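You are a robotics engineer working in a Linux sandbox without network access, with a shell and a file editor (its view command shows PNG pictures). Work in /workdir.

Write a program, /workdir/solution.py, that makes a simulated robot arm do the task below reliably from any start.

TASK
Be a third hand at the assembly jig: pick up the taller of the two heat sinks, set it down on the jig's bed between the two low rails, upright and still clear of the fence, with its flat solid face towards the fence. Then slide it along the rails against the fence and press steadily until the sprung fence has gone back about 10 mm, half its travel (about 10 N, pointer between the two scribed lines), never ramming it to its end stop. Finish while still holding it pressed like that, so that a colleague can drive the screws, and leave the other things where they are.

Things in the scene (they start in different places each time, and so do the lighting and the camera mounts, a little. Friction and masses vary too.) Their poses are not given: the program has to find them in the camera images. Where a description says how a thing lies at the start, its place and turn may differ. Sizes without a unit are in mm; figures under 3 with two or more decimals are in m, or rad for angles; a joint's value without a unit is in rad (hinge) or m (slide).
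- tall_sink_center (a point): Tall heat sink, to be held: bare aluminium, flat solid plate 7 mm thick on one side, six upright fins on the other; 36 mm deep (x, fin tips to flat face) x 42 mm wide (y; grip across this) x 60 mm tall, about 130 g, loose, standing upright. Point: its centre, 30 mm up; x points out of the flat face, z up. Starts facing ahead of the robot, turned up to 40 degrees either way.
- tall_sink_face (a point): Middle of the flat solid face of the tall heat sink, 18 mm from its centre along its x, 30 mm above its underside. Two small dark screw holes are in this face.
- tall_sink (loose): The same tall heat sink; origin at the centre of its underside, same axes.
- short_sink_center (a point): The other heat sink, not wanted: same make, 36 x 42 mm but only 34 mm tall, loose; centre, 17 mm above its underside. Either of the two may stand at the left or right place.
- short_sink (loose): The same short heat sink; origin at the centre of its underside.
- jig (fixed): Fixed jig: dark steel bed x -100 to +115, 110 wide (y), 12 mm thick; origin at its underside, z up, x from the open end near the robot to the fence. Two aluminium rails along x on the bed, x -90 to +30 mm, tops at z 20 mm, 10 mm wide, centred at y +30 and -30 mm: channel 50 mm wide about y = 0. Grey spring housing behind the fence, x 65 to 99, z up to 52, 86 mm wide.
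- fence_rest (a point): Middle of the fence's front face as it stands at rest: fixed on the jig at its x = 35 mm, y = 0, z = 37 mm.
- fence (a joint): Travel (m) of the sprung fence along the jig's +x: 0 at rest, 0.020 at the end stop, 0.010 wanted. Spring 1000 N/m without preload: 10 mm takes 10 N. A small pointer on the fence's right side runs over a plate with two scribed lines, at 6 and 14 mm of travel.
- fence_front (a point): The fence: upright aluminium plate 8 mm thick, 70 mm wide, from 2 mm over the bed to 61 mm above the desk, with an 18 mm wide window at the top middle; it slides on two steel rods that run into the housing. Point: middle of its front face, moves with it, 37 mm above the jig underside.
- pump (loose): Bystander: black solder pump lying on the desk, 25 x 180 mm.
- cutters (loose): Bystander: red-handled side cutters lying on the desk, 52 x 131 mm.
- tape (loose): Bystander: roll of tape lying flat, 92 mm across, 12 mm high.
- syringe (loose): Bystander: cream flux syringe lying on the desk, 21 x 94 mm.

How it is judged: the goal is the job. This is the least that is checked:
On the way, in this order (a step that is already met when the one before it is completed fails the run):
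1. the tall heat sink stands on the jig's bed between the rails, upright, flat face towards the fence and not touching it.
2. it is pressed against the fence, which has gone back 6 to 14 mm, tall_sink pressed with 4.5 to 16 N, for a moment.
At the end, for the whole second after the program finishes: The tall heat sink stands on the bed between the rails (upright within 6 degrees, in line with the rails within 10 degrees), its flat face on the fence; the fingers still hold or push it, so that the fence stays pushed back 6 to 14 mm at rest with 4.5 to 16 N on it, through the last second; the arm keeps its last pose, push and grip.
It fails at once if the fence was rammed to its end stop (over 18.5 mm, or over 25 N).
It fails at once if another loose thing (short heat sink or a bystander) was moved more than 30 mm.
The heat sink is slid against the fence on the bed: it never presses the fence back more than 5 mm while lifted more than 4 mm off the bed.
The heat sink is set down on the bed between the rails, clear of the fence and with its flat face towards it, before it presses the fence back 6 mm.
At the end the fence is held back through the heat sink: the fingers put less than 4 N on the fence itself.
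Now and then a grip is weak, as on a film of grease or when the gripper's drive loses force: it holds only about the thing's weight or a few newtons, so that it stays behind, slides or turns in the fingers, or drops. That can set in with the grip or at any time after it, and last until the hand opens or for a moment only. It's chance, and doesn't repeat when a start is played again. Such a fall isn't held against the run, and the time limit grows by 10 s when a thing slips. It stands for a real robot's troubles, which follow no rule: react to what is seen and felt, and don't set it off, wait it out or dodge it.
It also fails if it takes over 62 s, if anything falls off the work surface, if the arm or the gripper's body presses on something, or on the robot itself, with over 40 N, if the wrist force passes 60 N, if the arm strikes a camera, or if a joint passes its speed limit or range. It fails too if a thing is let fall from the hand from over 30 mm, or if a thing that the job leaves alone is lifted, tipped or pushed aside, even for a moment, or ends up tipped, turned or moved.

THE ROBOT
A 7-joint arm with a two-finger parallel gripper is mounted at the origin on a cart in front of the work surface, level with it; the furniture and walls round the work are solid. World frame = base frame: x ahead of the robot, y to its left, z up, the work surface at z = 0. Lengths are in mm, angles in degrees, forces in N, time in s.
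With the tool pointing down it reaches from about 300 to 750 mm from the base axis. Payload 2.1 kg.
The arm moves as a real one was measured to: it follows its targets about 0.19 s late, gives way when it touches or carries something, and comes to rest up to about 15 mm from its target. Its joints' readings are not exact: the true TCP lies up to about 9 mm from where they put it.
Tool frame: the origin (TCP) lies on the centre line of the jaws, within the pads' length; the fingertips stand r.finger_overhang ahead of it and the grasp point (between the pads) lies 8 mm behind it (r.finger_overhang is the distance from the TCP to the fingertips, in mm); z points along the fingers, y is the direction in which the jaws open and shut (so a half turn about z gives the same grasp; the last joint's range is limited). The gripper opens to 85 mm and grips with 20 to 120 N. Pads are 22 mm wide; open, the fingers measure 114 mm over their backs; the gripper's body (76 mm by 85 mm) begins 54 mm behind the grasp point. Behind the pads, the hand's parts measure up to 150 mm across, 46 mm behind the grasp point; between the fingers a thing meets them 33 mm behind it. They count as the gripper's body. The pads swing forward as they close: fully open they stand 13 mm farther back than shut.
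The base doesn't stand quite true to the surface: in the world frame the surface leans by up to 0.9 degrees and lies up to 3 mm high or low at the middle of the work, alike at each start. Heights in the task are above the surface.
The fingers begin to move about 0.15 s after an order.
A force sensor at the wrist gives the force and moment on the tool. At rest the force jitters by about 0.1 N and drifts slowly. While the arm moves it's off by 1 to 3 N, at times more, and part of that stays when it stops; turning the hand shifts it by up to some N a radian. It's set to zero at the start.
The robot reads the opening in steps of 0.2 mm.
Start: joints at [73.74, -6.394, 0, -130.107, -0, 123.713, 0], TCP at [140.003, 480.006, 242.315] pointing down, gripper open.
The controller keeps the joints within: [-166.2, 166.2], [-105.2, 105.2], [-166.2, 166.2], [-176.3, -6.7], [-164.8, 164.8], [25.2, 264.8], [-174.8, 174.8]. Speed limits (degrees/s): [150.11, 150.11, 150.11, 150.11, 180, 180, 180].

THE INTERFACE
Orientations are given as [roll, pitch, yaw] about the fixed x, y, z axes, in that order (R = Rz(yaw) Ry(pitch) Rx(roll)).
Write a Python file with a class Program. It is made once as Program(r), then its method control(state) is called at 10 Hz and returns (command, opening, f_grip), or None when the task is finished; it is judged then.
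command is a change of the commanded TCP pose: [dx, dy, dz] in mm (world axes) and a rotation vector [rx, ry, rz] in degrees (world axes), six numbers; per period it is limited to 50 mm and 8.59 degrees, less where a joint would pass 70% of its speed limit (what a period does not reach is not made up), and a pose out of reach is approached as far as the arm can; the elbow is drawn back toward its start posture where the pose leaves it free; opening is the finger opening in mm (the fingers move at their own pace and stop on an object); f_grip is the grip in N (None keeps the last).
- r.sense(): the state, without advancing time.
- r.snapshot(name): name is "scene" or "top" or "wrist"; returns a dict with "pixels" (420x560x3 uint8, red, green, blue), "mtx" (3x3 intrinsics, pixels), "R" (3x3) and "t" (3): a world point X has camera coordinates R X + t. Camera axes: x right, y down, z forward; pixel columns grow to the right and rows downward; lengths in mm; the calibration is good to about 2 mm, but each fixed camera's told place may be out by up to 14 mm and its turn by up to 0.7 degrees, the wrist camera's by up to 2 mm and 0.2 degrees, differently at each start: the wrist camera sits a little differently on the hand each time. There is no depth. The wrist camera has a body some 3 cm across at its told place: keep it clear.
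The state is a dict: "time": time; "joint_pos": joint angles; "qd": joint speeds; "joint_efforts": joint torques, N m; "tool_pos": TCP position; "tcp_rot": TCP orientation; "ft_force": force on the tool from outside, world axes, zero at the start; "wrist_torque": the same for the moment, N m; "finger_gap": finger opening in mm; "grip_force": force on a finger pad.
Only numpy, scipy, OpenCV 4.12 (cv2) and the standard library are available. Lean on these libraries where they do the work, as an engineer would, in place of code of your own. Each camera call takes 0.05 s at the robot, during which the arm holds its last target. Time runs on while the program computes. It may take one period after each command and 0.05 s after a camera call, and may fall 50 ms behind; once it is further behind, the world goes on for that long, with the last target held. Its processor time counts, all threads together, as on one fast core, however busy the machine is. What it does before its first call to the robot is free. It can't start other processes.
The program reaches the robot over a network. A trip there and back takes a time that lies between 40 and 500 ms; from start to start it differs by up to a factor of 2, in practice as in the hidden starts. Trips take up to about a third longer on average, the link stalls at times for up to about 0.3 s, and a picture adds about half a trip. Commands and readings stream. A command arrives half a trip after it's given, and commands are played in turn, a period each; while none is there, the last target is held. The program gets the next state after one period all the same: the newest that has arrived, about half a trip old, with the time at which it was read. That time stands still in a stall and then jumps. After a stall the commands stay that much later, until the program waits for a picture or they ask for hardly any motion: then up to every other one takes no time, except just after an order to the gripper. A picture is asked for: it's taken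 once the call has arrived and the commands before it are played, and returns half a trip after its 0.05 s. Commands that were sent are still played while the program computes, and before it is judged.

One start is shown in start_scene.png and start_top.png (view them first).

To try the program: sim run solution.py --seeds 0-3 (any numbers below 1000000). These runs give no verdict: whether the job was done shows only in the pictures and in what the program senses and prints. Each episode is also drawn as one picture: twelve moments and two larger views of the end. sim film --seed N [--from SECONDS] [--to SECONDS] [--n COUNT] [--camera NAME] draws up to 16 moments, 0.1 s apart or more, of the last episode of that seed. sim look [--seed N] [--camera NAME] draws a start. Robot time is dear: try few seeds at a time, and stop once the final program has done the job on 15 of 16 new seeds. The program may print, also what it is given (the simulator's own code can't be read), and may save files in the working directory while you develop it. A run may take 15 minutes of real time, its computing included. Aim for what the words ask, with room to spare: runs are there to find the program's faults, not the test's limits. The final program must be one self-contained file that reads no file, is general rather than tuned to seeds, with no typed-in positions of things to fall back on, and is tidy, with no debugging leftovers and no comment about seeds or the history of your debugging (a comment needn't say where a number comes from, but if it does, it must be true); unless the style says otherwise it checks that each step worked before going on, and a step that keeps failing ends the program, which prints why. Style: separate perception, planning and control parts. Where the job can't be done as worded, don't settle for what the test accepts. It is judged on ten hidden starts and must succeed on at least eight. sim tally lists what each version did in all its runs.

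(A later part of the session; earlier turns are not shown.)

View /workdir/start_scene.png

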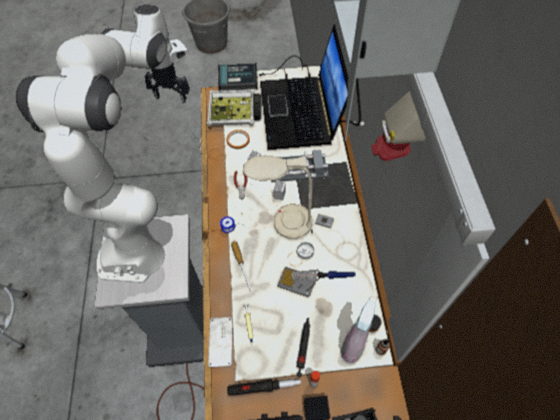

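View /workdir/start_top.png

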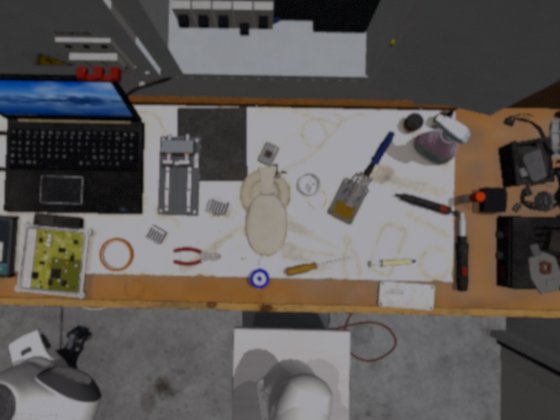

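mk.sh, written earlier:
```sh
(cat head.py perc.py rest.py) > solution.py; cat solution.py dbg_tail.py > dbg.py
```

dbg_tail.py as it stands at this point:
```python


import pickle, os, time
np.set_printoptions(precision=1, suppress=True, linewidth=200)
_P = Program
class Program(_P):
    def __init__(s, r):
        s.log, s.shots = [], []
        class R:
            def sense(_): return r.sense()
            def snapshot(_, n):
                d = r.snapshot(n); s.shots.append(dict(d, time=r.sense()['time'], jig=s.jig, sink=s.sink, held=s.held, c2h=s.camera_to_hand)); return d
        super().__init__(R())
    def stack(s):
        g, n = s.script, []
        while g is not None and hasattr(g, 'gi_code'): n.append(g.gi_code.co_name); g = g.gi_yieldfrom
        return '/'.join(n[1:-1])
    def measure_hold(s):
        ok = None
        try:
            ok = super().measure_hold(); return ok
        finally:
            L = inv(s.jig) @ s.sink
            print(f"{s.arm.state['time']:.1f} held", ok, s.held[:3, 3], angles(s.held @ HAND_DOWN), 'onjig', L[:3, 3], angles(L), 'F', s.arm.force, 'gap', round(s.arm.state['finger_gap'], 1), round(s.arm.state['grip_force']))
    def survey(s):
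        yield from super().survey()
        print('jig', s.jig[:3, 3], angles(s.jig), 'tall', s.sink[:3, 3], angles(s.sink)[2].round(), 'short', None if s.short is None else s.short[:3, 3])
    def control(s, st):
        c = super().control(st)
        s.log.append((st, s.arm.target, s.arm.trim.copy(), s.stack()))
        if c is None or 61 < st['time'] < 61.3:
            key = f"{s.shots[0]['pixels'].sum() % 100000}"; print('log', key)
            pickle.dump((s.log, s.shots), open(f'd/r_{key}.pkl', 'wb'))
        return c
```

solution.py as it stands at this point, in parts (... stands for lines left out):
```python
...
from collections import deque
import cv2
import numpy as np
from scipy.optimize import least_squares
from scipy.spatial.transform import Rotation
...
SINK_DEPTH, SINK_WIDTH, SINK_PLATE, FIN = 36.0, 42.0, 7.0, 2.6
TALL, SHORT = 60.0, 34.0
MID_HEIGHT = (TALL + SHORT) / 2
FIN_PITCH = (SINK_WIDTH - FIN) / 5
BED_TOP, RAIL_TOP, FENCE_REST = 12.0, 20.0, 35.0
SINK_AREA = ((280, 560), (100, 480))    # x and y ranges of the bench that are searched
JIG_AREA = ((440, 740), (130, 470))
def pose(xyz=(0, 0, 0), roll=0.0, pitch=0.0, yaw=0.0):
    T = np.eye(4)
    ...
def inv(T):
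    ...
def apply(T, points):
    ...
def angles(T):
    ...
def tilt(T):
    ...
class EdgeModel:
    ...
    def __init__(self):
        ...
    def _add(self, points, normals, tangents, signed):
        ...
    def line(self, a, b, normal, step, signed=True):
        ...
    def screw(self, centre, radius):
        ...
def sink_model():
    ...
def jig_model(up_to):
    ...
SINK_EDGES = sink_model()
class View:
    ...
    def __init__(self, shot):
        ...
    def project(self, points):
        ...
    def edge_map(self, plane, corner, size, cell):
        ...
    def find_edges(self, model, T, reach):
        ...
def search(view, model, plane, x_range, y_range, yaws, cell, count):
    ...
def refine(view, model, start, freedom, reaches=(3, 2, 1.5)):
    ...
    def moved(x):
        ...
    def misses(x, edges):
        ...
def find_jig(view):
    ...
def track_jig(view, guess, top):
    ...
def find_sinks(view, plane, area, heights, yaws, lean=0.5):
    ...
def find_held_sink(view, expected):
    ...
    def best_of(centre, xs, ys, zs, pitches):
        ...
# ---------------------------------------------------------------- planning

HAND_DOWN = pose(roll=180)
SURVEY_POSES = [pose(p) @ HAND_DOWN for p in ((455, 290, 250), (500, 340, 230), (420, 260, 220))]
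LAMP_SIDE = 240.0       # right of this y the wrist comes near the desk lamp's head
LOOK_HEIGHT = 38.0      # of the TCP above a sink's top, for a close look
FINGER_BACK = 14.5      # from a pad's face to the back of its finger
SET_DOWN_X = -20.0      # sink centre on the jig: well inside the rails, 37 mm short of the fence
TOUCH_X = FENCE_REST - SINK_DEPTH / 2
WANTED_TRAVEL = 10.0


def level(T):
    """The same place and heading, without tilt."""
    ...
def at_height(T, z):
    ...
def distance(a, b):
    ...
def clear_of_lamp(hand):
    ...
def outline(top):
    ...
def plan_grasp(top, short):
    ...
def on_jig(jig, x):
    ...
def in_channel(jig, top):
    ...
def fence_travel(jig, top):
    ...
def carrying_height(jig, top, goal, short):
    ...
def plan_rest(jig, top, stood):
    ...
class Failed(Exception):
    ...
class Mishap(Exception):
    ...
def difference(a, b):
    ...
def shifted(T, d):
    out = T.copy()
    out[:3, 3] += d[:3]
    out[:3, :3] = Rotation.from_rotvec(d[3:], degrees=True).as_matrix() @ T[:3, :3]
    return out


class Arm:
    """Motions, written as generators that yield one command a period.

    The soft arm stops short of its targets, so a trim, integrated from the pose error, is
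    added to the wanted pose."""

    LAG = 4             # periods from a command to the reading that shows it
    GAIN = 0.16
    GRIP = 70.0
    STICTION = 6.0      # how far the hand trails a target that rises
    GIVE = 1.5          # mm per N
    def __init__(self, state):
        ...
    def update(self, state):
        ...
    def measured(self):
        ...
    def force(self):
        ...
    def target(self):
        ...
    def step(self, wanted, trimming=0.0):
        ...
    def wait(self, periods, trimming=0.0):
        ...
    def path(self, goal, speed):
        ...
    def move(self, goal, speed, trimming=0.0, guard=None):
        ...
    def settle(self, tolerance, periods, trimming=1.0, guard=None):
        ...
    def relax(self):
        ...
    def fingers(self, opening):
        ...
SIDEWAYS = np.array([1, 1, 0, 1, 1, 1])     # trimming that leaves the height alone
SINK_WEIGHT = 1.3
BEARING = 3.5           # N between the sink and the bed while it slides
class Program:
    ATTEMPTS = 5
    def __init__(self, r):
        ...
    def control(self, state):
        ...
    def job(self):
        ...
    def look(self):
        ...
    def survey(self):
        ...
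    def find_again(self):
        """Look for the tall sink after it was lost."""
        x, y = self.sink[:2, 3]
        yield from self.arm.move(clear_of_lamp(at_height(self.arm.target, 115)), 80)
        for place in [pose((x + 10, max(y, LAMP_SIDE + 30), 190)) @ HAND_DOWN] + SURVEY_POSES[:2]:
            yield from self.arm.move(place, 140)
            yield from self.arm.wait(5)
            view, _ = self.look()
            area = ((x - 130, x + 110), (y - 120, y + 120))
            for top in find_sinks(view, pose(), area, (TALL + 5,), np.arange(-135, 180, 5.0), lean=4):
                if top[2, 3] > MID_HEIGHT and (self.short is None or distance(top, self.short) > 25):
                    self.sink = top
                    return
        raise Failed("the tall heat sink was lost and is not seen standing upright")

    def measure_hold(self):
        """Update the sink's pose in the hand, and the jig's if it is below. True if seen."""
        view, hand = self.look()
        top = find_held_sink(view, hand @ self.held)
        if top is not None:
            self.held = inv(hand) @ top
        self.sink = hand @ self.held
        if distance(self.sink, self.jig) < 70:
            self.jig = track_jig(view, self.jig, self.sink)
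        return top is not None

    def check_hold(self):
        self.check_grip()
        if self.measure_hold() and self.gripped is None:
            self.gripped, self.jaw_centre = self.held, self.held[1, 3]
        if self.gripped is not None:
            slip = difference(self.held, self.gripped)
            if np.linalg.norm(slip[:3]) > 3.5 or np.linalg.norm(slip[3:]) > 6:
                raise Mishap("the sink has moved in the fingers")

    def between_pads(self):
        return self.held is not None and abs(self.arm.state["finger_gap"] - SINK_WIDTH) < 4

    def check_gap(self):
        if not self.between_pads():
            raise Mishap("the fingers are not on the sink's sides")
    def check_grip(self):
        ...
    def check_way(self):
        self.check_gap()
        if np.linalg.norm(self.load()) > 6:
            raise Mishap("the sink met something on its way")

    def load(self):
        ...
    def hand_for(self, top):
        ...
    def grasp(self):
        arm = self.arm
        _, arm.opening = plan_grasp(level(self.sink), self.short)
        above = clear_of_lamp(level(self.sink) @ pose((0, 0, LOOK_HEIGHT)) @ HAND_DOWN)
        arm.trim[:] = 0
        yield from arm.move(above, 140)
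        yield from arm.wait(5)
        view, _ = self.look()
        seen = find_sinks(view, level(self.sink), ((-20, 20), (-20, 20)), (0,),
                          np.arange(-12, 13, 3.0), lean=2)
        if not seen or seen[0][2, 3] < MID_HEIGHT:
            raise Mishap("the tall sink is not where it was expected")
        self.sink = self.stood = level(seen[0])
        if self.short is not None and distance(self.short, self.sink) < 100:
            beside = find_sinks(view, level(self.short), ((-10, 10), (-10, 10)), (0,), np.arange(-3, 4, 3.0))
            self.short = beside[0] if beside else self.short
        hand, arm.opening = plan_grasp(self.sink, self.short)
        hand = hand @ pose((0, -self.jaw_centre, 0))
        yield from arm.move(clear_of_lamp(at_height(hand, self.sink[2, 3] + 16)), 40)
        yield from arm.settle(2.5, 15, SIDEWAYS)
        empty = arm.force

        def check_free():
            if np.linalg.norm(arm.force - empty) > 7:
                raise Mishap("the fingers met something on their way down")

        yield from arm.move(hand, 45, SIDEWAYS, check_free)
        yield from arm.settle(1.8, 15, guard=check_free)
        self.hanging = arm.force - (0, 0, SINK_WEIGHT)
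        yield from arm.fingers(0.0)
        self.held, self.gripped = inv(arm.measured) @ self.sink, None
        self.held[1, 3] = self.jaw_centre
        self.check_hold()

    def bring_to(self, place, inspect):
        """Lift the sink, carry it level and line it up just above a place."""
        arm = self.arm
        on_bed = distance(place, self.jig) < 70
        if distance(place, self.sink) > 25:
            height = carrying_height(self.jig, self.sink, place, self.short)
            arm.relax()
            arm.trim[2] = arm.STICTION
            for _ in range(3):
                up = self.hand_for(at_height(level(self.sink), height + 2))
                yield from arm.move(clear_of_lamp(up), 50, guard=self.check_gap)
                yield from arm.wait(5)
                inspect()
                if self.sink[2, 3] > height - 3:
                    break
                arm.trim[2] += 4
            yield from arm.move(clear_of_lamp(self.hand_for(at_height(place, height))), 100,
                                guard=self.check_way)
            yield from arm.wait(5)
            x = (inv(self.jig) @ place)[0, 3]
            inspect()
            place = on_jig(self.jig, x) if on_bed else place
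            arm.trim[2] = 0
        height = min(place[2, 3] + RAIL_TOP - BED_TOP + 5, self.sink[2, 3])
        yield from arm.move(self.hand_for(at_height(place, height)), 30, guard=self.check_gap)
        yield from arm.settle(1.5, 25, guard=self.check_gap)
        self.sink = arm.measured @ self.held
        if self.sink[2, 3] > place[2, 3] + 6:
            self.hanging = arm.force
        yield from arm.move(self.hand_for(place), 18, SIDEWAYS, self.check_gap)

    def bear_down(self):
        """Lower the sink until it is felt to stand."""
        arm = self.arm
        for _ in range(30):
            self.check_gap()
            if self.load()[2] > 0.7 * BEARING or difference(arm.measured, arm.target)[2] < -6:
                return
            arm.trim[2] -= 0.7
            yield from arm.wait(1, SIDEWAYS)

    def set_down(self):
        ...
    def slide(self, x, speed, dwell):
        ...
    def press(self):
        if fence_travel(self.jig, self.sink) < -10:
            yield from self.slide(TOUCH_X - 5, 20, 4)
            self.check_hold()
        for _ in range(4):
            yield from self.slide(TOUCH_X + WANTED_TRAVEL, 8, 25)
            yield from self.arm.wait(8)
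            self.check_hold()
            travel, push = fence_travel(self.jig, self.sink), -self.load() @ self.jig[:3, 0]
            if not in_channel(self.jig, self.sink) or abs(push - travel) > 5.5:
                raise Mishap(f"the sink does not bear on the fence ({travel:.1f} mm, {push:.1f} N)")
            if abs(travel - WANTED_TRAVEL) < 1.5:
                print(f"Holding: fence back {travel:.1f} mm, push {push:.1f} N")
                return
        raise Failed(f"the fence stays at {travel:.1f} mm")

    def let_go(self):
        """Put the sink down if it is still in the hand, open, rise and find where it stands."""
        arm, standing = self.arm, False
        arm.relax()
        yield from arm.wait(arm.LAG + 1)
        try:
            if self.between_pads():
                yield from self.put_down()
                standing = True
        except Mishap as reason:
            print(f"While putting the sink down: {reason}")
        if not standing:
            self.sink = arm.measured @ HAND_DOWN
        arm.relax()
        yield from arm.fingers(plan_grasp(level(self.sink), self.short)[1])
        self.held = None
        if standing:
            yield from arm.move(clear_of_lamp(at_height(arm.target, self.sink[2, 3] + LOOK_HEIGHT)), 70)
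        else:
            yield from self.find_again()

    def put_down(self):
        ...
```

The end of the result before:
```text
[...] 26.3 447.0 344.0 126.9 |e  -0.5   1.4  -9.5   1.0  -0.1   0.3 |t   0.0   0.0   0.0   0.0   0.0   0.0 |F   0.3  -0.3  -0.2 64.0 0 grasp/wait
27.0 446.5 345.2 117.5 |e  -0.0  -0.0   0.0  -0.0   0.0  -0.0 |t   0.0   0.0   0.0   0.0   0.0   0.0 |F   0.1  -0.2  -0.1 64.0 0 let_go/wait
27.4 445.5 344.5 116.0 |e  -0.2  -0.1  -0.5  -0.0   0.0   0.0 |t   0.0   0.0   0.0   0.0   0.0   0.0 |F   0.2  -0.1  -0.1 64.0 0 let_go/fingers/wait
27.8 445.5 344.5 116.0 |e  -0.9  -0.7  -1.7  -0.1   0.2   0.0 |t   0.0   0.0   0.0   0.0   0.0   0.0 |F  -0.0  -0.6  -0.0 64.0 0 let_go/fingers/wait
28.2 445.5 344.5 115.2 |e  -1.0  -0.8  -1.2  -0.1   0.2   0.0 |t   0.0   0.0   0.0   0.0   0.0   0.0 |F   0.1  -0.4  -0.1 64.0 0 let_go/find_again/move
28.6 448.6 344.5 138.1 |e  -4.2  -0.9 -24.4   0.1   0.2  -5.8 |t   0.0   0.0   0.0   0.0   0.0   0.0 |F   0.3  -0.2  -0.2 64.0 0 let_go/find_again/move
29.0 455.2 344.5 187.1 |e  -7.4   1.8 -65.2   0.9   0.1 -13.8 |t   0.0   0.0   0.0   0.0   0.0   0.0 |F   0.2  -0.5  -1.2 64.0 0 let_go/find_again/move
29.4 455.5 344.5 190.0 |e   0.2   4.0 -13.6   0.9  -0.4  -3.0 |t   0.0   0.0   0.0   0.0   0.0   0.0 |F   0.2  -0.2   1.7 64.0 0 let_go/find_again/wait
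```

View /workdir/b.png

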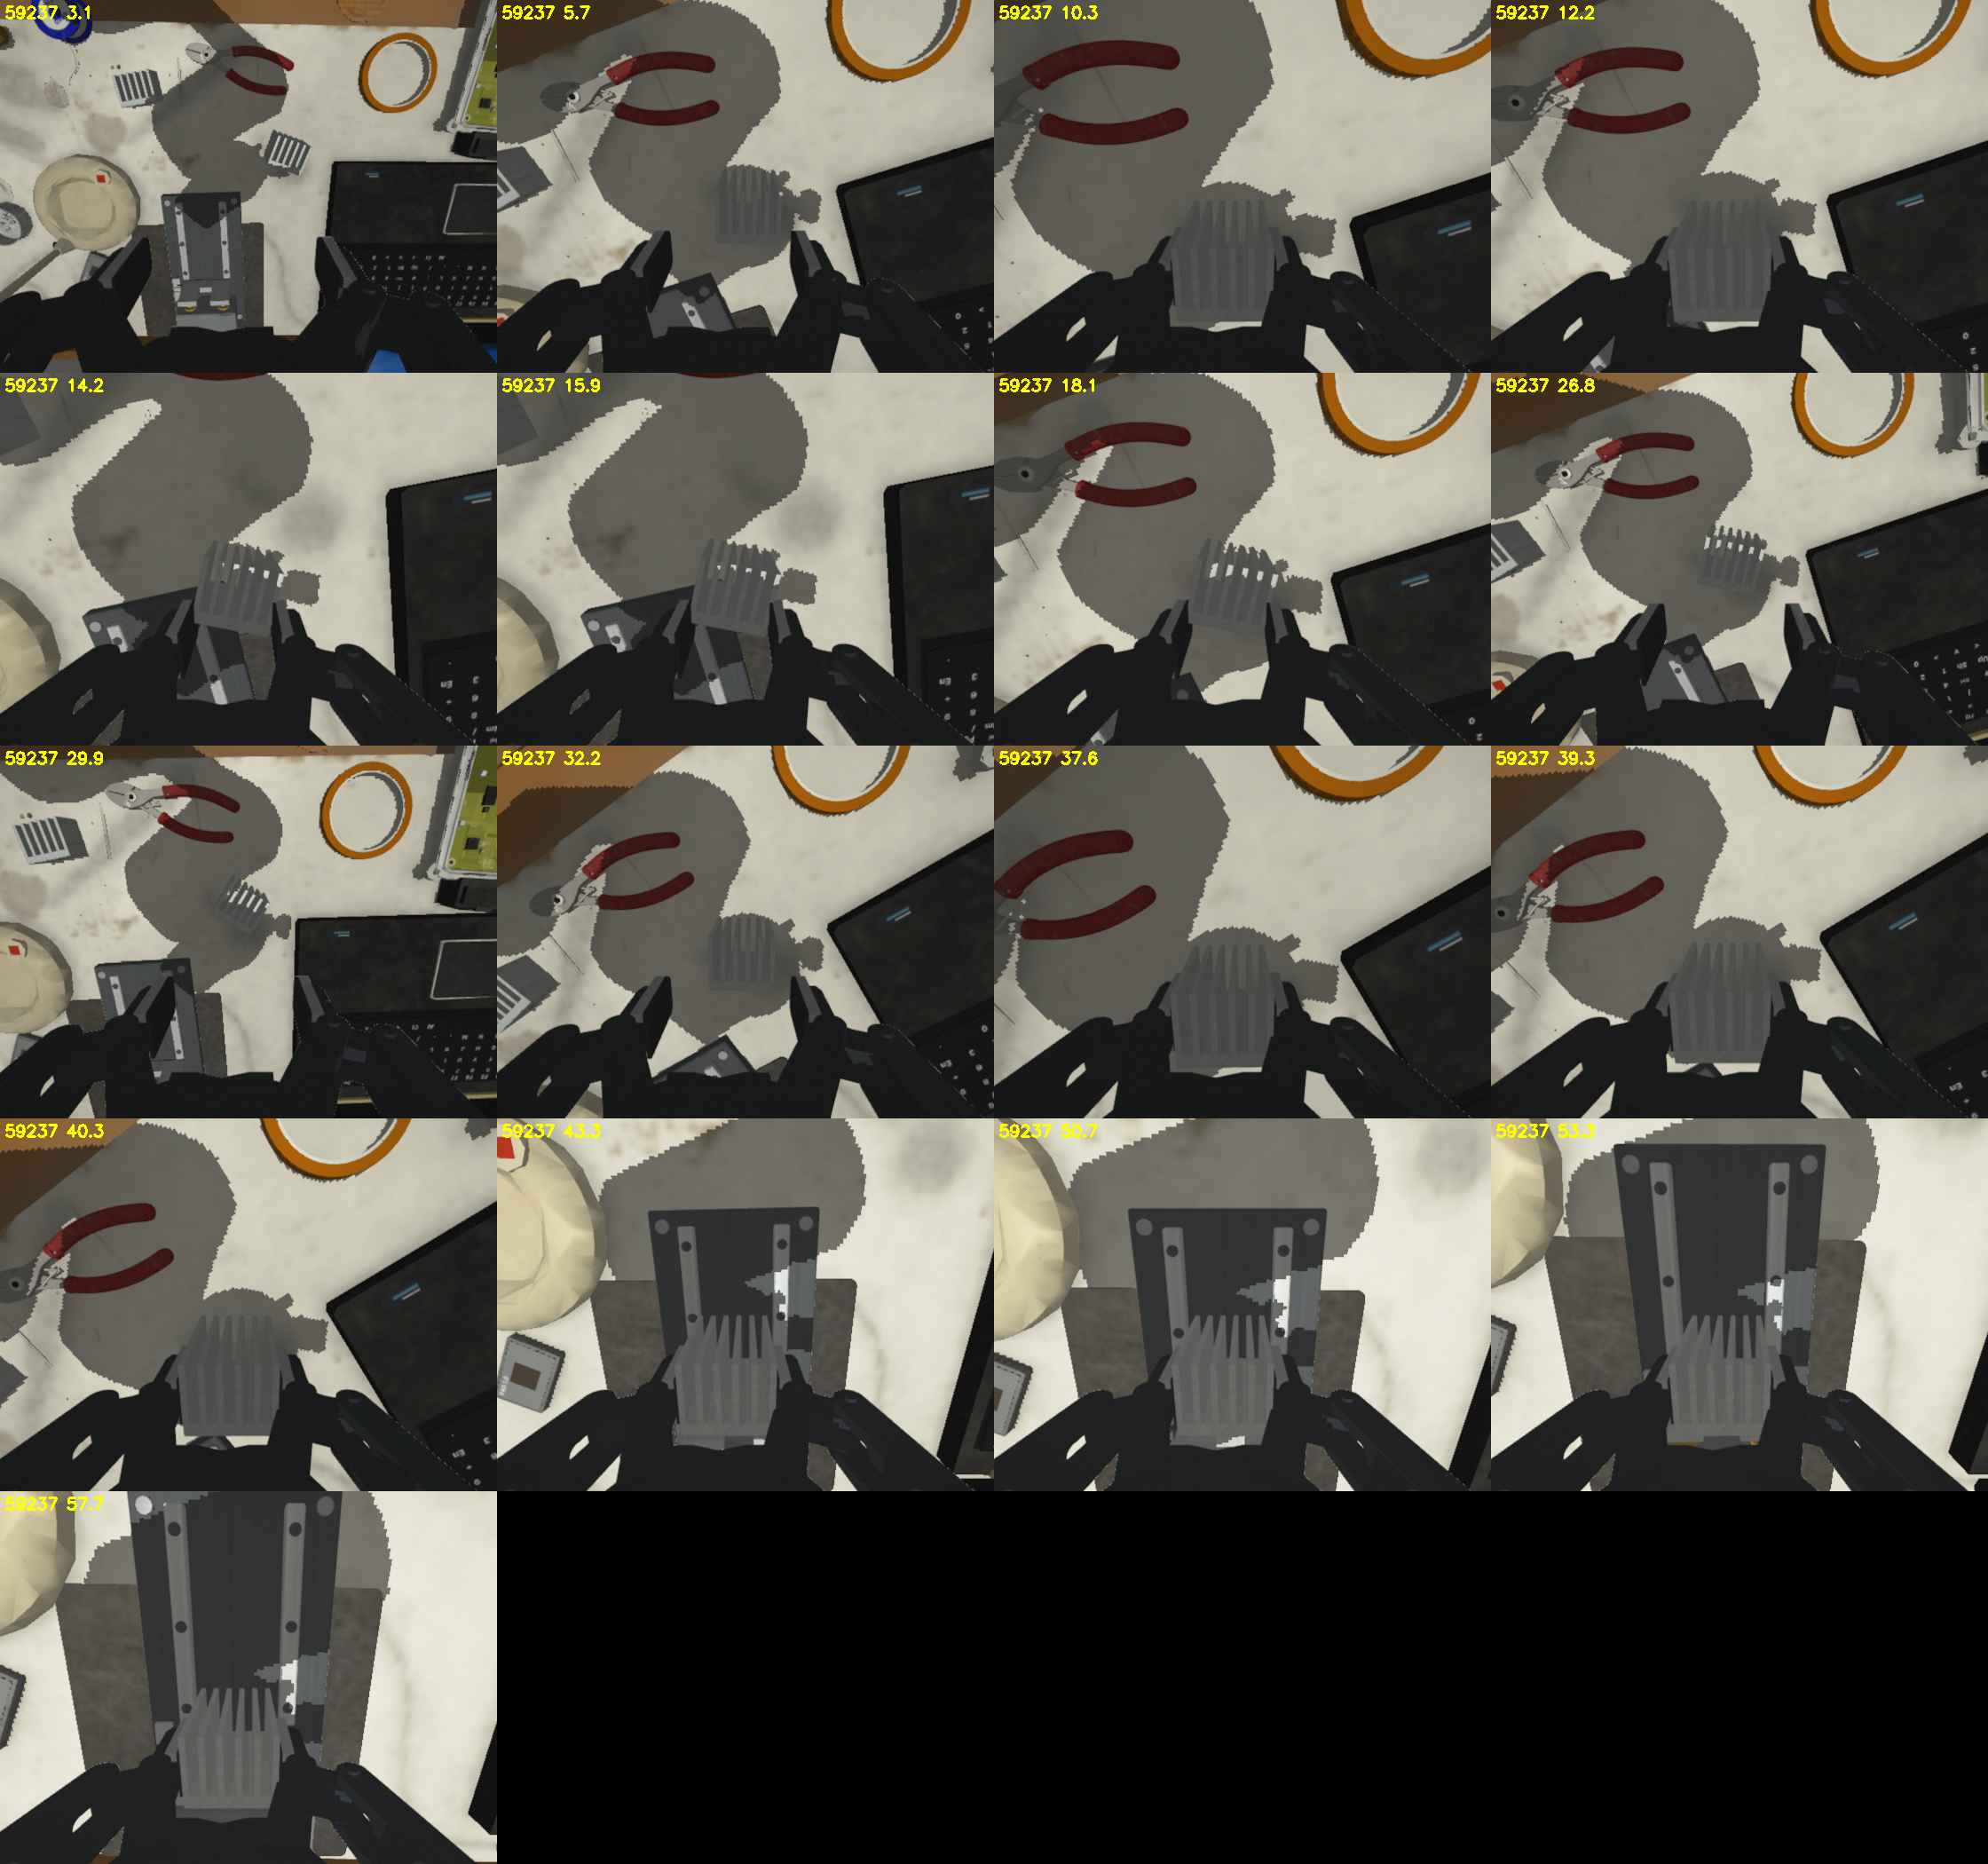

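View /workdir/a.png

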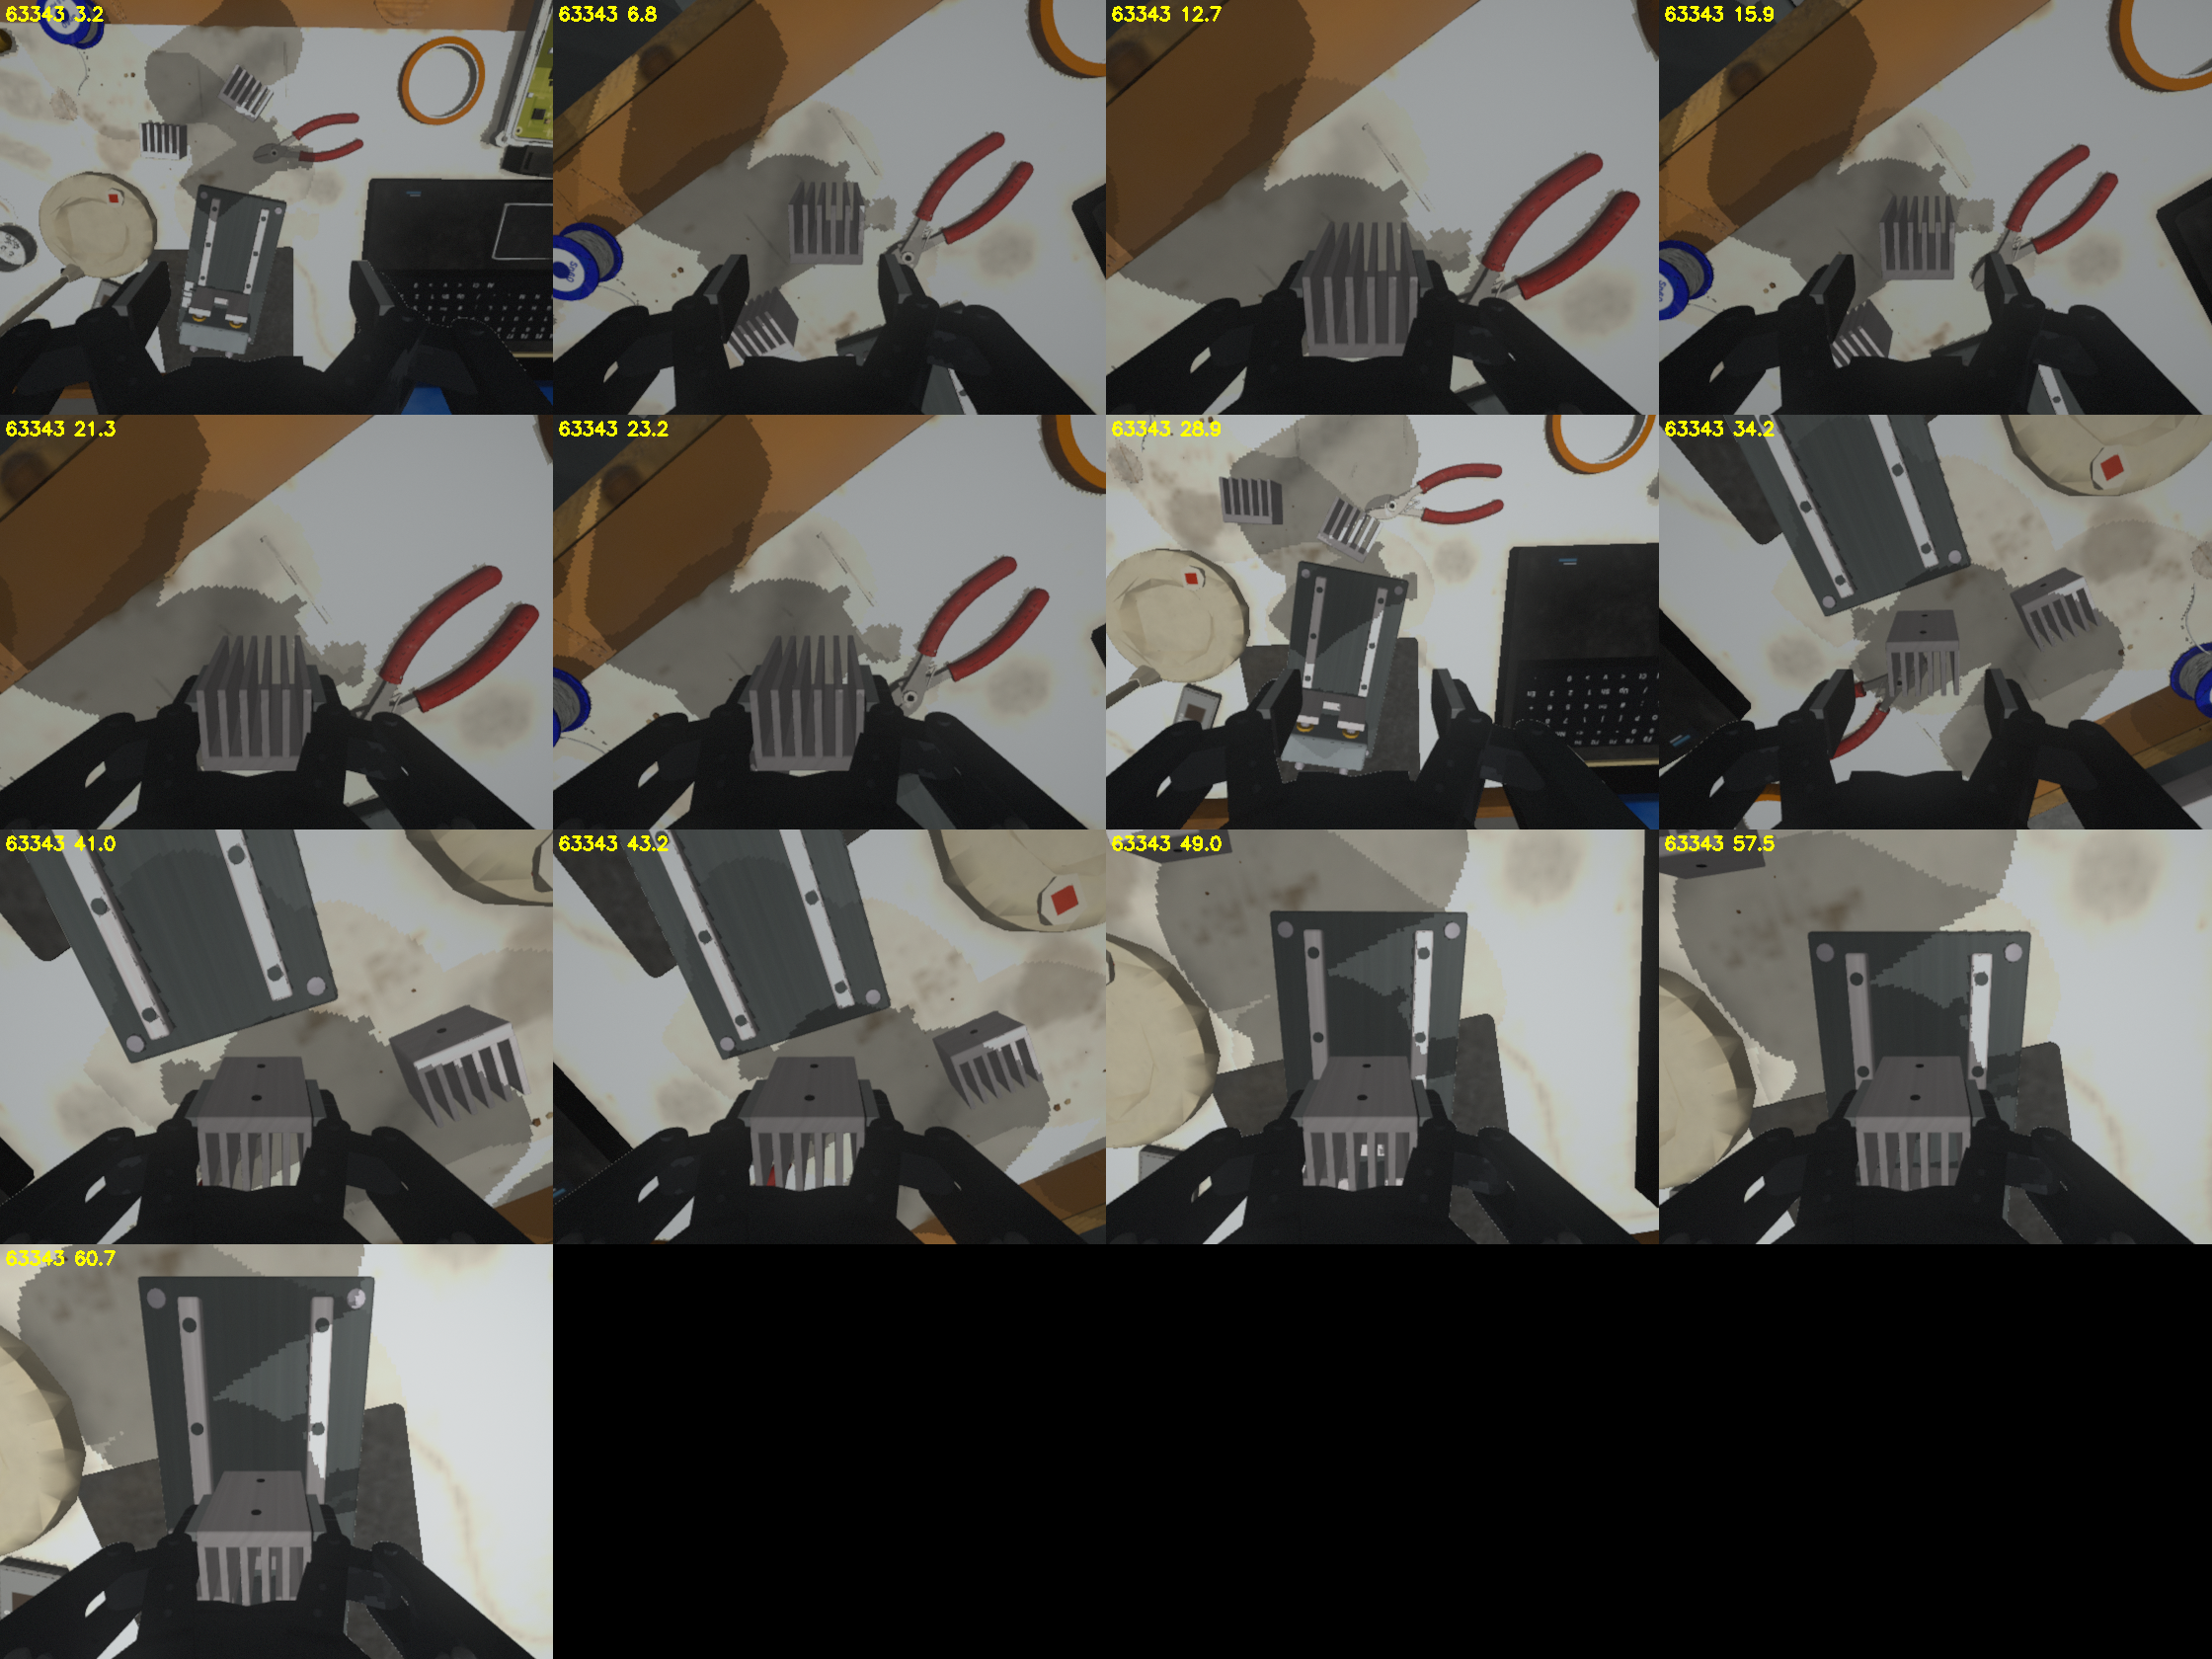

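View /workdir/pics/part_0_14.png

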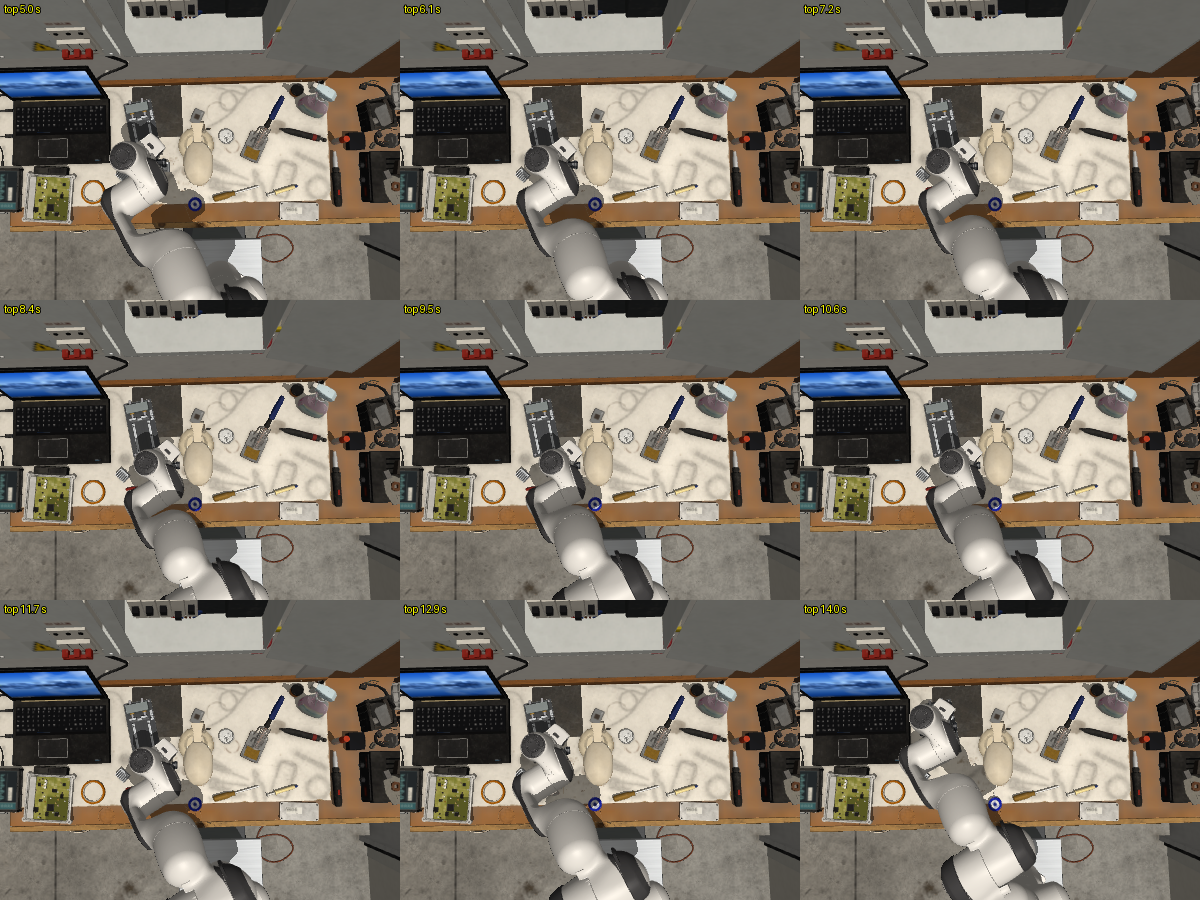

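```bash
cd /workdir; python3 - <<'E'
s=open('rest.py').read()
def rep(a,b):
    global s
    assert s.count(a)==1,a
    s=s.replace(a,b)
rep('''        x, y = self.sink[:2, 3]
''','''        x, y = self.sink[:2, 3]
        yaws = angles(self.sink)[2] + np.arange(-80, 81, 4.0)
''')
rep("(TALL + 5,), np.arange(-135, 180, 5.0), lean=4)","(TALL, TALL + BED_TOP), yaws, lean=4)")
a=s.index("    def measure_hold"); b=s.index("    def between_pads")
s=s[:a]+'''    def measure_hold(self):
        """Update the sink's pose in the hand, and the jig's if it is below."""
        view, hand = self.look()
        top = find_held_sink(view, hand @ self.held)
        if top is None:
            raise Mishap("the sink is not seen between the fingers")
        self.sink, self.held = top, inv(hand) @ top
        if distance(top, self.jig) < ON_JIG:
            self.jig = track_jig(view, self.jig, top)

    def check_hold(self):
        self.check_grip()
        self.measure_hold()
        slip = difference(self.held, self.gripped)
        if np.linalg.norm(slip[:3]) > 3.5 or np.linalg.norm(slip[3:]) > 6:
            raise Mishap("the sink has moved in the fingers")

'''+s[b:]
rep('''        self.held, self.gripped = inv(arm.measured) @ self.sink, None
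        self.held[1, 3] = self.jaw_centre
        self.check_hold()
''','''        self.held = inv(arm.measured) @ self.sink
        self.held[1, 3] = self.jaw_centre
        self.check_grip()
        self.measure_hold()
        self.gripped, self.jaw_centre = self.held, self.held[1, 3]
''')
rep("np.linalg.norm(self.load()) > 6","np.linalg.norm(self.load()) > 7")
rep("distance(place, self.jig) < 70","distance(place, self.jig) < ON_JIG")
rep("SET_DOWN_X = ","ON_JIG = 70.0           # a sink this near the jig's origin is over the rails\nSET_DOWN_X = ")
a=s.index("        height = min(place[2, 3]"); b=s.index("    def bear_down")
s=s[:a]+'''        above = at_height(place, place[2, 3] + RAIL_TOP - BED_TOP + 5)
        yield from arm.move(self.hand_for(above), 30, guard=self.check_way)
        yield from arm.settle(1.5, 25, guard=self.check_way)
        self.hanging = arm.force
        yield from arm.move(self.hand_for(place), 18, SIDEWAYS, self.check_way)

'''+s[b:]
rep('''"""Lift the sink, carry it level and line it up just above a place."""''','''"""Lift the sink, carry it over, line it up above a place and lower it to there."""''')
rep('''            yield from self.arm.wait(8)
            self.check_hold()
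''','''            yield from self.arm.wait(8)
            before = self.held
            self.check_hold()
            steady = np.linalg.norm(difference(self.held, before)[:3]) < 1
''')
rep("if abs(travel - WANTED_TRAVEL) < 1.5:","if steady and abs(travel - WANTED_TRAVEL) < 1.5:")
rep('''f"the fence stays at {travel:.1f} mm"''','''f"the fence does not come to rest at half its travel ({travel:.1f} mm)"''')
rep("# mm per N","# mm that the arm gives way per mm of the fence's travel")
a=s.index("    def let_go")
s=s[:a]+'''    # -- recovery

    def let_go(self):
        """Put the sink down if it is still in the hand, open, rise and find where it stands."""
        arm, known = self.arm, False
        arm.relax()
        yield from arm.wait(arm.LAG + 1)
        if self.between_pads():
            try:
                yield from self.put_down()
                known = True
            except Mishap as reason:
                print(f"Putting the sink down by feel: {reason}")
                yield from self.put_down_by_feel()
        if not known:
            self.sink = level(arm.measured @ HAND_DOWN)
        arm.relax()
        yield from arm.fingers(plan_grasp(level(self.sink), self.short)[1])
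        self.held = None
        if known:
            yield from arm.move(clear_of_lamp(at_height(arm.target, self.sink[2, 3] + LOOK_HEIGHT)), 70)
        else:
            yield from self.find_again()

    def put_down(self):
        """Leave the sink standing upright and off the fence."""
        arm = self.arm
        self.measure_hold()
        if in_channel(self.jig, self.sink):
            back = max(0, fence_travel(self.jig, self.sink) + 5)
            yield from arm.move(pose(-back * self.jig[:3, 0]) @ arm.target, 20)
        elif self.sink[2, 3] > self.stood[2, 3] + 3 or tilt(self.sink) > 5:
            yield from self.bring_to(plan_rest(self.jig, self.sink, self.stood), self.measure_hold)
            yield from self.bear_down()
        self.sink = arm.measured @ self.held

    def put_down_by_feel(self):
        arm = self.arm
        arm.relax()
        for wanted in arm.path(at_height(arm.target, TALL / 2 - arm.STICTION), 15):
            if self.load()[2] > 2 or not self.between_pads():
                return
            yield from arm.step(wanted)
'''
open('rest.py','w').write(s)
s=open('dbg_tail.py').read()
s=s.replace("ok = super().measure_hold(); return ok","super().measure_hold(); ok = True")
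open('dbg_tail.py','w').write(s)
E
sh mk.sh
sed 's/COND/d < d0-25/' inj_tail.py | cat dbg.py - > inj1.py
sim run inj1.py --seeds 3,4,27 | cut -c1-190
```

```text
seed 3: ran (43.04 s, 1.98 s of it while the program computed)
  peaks (forces smoothed over 0.04 s; joint_speed as a share of its limit): {'wrist_N': 11.68, 'joint_speed': 0.24}
  printed:
    jig [612.4 232.2   2.9] [-0.5 -0.5  2.2] tall [447.3 341.6  56.3] -19.0 short [375.5 162.7  35.7]
    10.2 held True [  0.1   1.2 -30.3] [-0.7  0.9  0.1] onjig [-165.7  115.4   58. ] [ -0.4  -0.3 -21.5] F [-0.5 -0.7  3.5] gap 41.4 72
    12.0 held True [ -0.    1.2 -30.3] [-0.6  0.7  0.1] onjig [-161.9  115.6   92.4] [  0.3  -0.1 -21.8] F [-0.1 -0.4 -2.1] gap 41.4 72
    inject at 13.1417 [466.8 320.9  66.6]
    Gripping again: the fingers are not on the sink's sides
    14.0 held None [ -0.    1.2 -30.3] [-0.6  0.7  0.1] onjig [-161.9  115.6   92.4] [  0.3  -0.1 -21.8] F [-2.6 -0.8  5.3] gap 40.6 68
    Putting the sink down by feel: the sink is not seen between the fingers
    25.2 held True [  0.    1.2 -29.3] [-0.4  1.1  0. ] onjig [-128.    77.2   57.7] [  0.   -0.6 -28.3] F [-0.1 -0.2  1. ] gap 41.4 72
    27.0 held True [ -0.    1.2 -29.3] [-0.4  1.   0.1] onjig [-125.3   75.3   91.5] [ -0.   -0.4 -28.6] F [ 0.2 -0.3 -1.9] gap 41.4 72
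    29.3 held True [ -0.1   1.2 -29.3] [-0.2  0.8  0.1] onjig [-18.5  -1.3  96.5] [-0.5 -0.2 -1.4] F [ 0.1 -0.3 -1.9] gap 41.4 72
    34.1 held True [ -0.    1.2 -29.2] [-0.3  0.8  0.1] onjig [-18.8   0.   71.7] [-0.1  0.3 -0.1] F [-0.4 -0.4  2. ] gap 41.4 72
    36.6 held True [ -0.1   1.2 -29.3] [-0.2  0.9  0.1] onjig [12.3  1.4 72.6] [ 0.1 -0.5  0.2] F [-0.7 -0.3  2.1] gap 41.4 72
    41.3 held True [ -0.1   1.2 -29.2] [-0.3  0.9  0.1] onjig [27.2  0.1 72.3] [-0.1  0.9 -0.1] F [-10.6  -2.3   4.8] gap 41.4 72
    Holding: fence back 9.6 mm, push 10.8 N
    log 59237
seed 4: ran (50.84 s, 2.92 s of it while the program computed)
  peaks (forces smoothed over 0.04 s; joint_speed as a share of its limit): {'wrist_N': 13.25, 'joint_speed': 0.2}
  printed:
    jig [582.6 233.    0.3] [ -0.3  -0.5 -11.9] tall [370.2 262.5  51.7] -34.0 short [420.  166.3  30.1]
    12.7 held True [ -0.2   1.3 -30.2] [-0.4  1.1 -0.2] onjig [-219.3  -11.6   58.4] [ -0.   -0.5 -22. ] F [-0.   0.4  0.3] gap 41.4 72
    14.6 held True [ -0.2   1.3 -30.2] [-0.4  1.  -0.2] onjig [-217.   -11.7   92.9] [ -0.1  -0.2 -22.4] F [ 0.2  0.5 -1.5] gap 41.4 71
    inject at 15.9333 [394.1 261.2  68.4]
    Gripping again: the fingers are not on the sink's sides
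    29.4 held True [ -1.3   1.3 -30.9] [-0.2  0.9 -0.1] onjig [-142.5    0.7   57.9] [  0.2  -0.6 -11.1] F [-0.5  0.2  2.7] gap 41.4 72
    31.3 held True [ -1.3   1.3 -30.8] [-0.4  0.9  0.1] onjig [-123.9    2.6   91.5] [ -0.2  -0.4 -11.6] F [ 0.2  0.6 -1.6] gap 41.4 71
    33.7 held True [ -1.3   1.3 -30.8] [-0.2  0.9  0.1] onjig [-1.8  1.2 96.1] [ 0.3 -0.7 -0.8] F [ 0.2  0.4 -1.7] gap 41.4 71
    41.3 held True [ -1.3   1.3 -30.9] [-0.2  0.8  0.1] onjig [-18.1   0.3  71.5] [ 0.4 -0.1 -0.2] F [-0.5  0.2  2.3] gap 41.4 71
    44.1 held True [ -1.4   1.3 -30.9] [-0.3  0.9  0.1] onjig [14.3  1.8 72. ] [ 0.  -0.1 -0.2] F [-0.3  1.   1.8] gap 41.4 72
    48.8 held True [ -1.4   1.3 -30.8] [-0.2  0.8  0.1] onjig [28.2 -0.3 71.6] [-0.2  1.2  0. ] F [-11.7   0.5   5.7] gap 41.4 72
    Holding: fence back 10.5 mm, push 11.6 N
    log 63343
seed 27: ran (44.95 s, 2.28 s of it while the program computed)
  peaks (forces smoothed over 0.04 s; joint_speed as a share of its limit): {'wrist_N': 13.32, 'joint_speed': 0.2}
  printed:
    jig [621.4 298.1   0.4] [-0.4 -0.6 -5. ] tall [452.1 346.3  55.8] -9.0 short [462.5 245.2  33.4]
    11.2 held True [  0.8   0.3 -29.7] [-0.1  1.2  0.1] onjig [-175.8   32.9   58.6] [ 0.4 -0.6 -4.3] F [-0.4  0.   0.3] gap 41.4 71
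    13.1 held True [  0.8   0.2 -29.7] [-0.2  1.5  0.1] onjig [-173.6   32.3   91.9] [ 0.1 -0.4 -4.5] F [-0.6 -0.2 -1.5] gap 41.4 71
    inject at 14.375 [474.9 334.5  68.5]
    Gripping again: the fingers are not on the sink's sides
    15.3 held True [-1.3  2.9  2. ] [  4.9 -12.   -3. ] onjig [-92.4   6.7  68.3] [ 5.1 13.2  0.7] F [ 1.1 -1.7  3.7] gap 42.4 68
    17.4 held True [-3.8  2.9  0.1] [ 8.6 -1.2 -4.4] onjig [-93.7   7.1  93. ] [ 3.3 -8.7  3. ] F [-0.8 -0.  -1.3] gap 42.2 67
    18.8 held True [-4.8  2.8 -0.9] [10.1  0.3 -4.7] onjig [-58.2  -4.4  94.6] [ 1.  -2.8  0. ] F [ 0.2 -0.6 -1.5] gap 42.2 68
    32.4 held True [  0.8   0.2 -29.1] [-0.7  1.3 -0. ] onjig [-56.2   2.7  71.9] [-0.1 -0.8  0.5] F [-0.6 -0.2 -0.2] gap 41.2 73
    34.1 held True [  0.7   0.2 -29.1] [-0.8  1.   0.1] onjig [-56.2   2.8  72.1] [-0.3 -0.5  0.4] F [-0.8 -0.2  2.8] gap 41.2 73
    38.5 held True [  0.7   0.1 -29.1] [-0.7  1.1  0. ] onjig [13.6  0.6 72.3] [-0.3 -0.2  0.5] F [-1.2  0.1  2.4] gap 41.2 73
    43.2 held True [  0.6   0.1 -29.1] [-0.8  1.   0. ] onjig [28.   2.2 72. ] [ 0.2  1.2 -0.1] F [-11.8  -0.6   7. ] gap 41.2 74
    Holding: fence back 10.2 mm, push 11.0 N
    log 28169
seed 3 drawn, picture: /workdir/pics/film_24_3.png
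seed 4 drawn, picture: /workdir/pics/film_24_4.png
seed 27 drawn, picture: /workdir/pics/film_24_27.png
3 run
```

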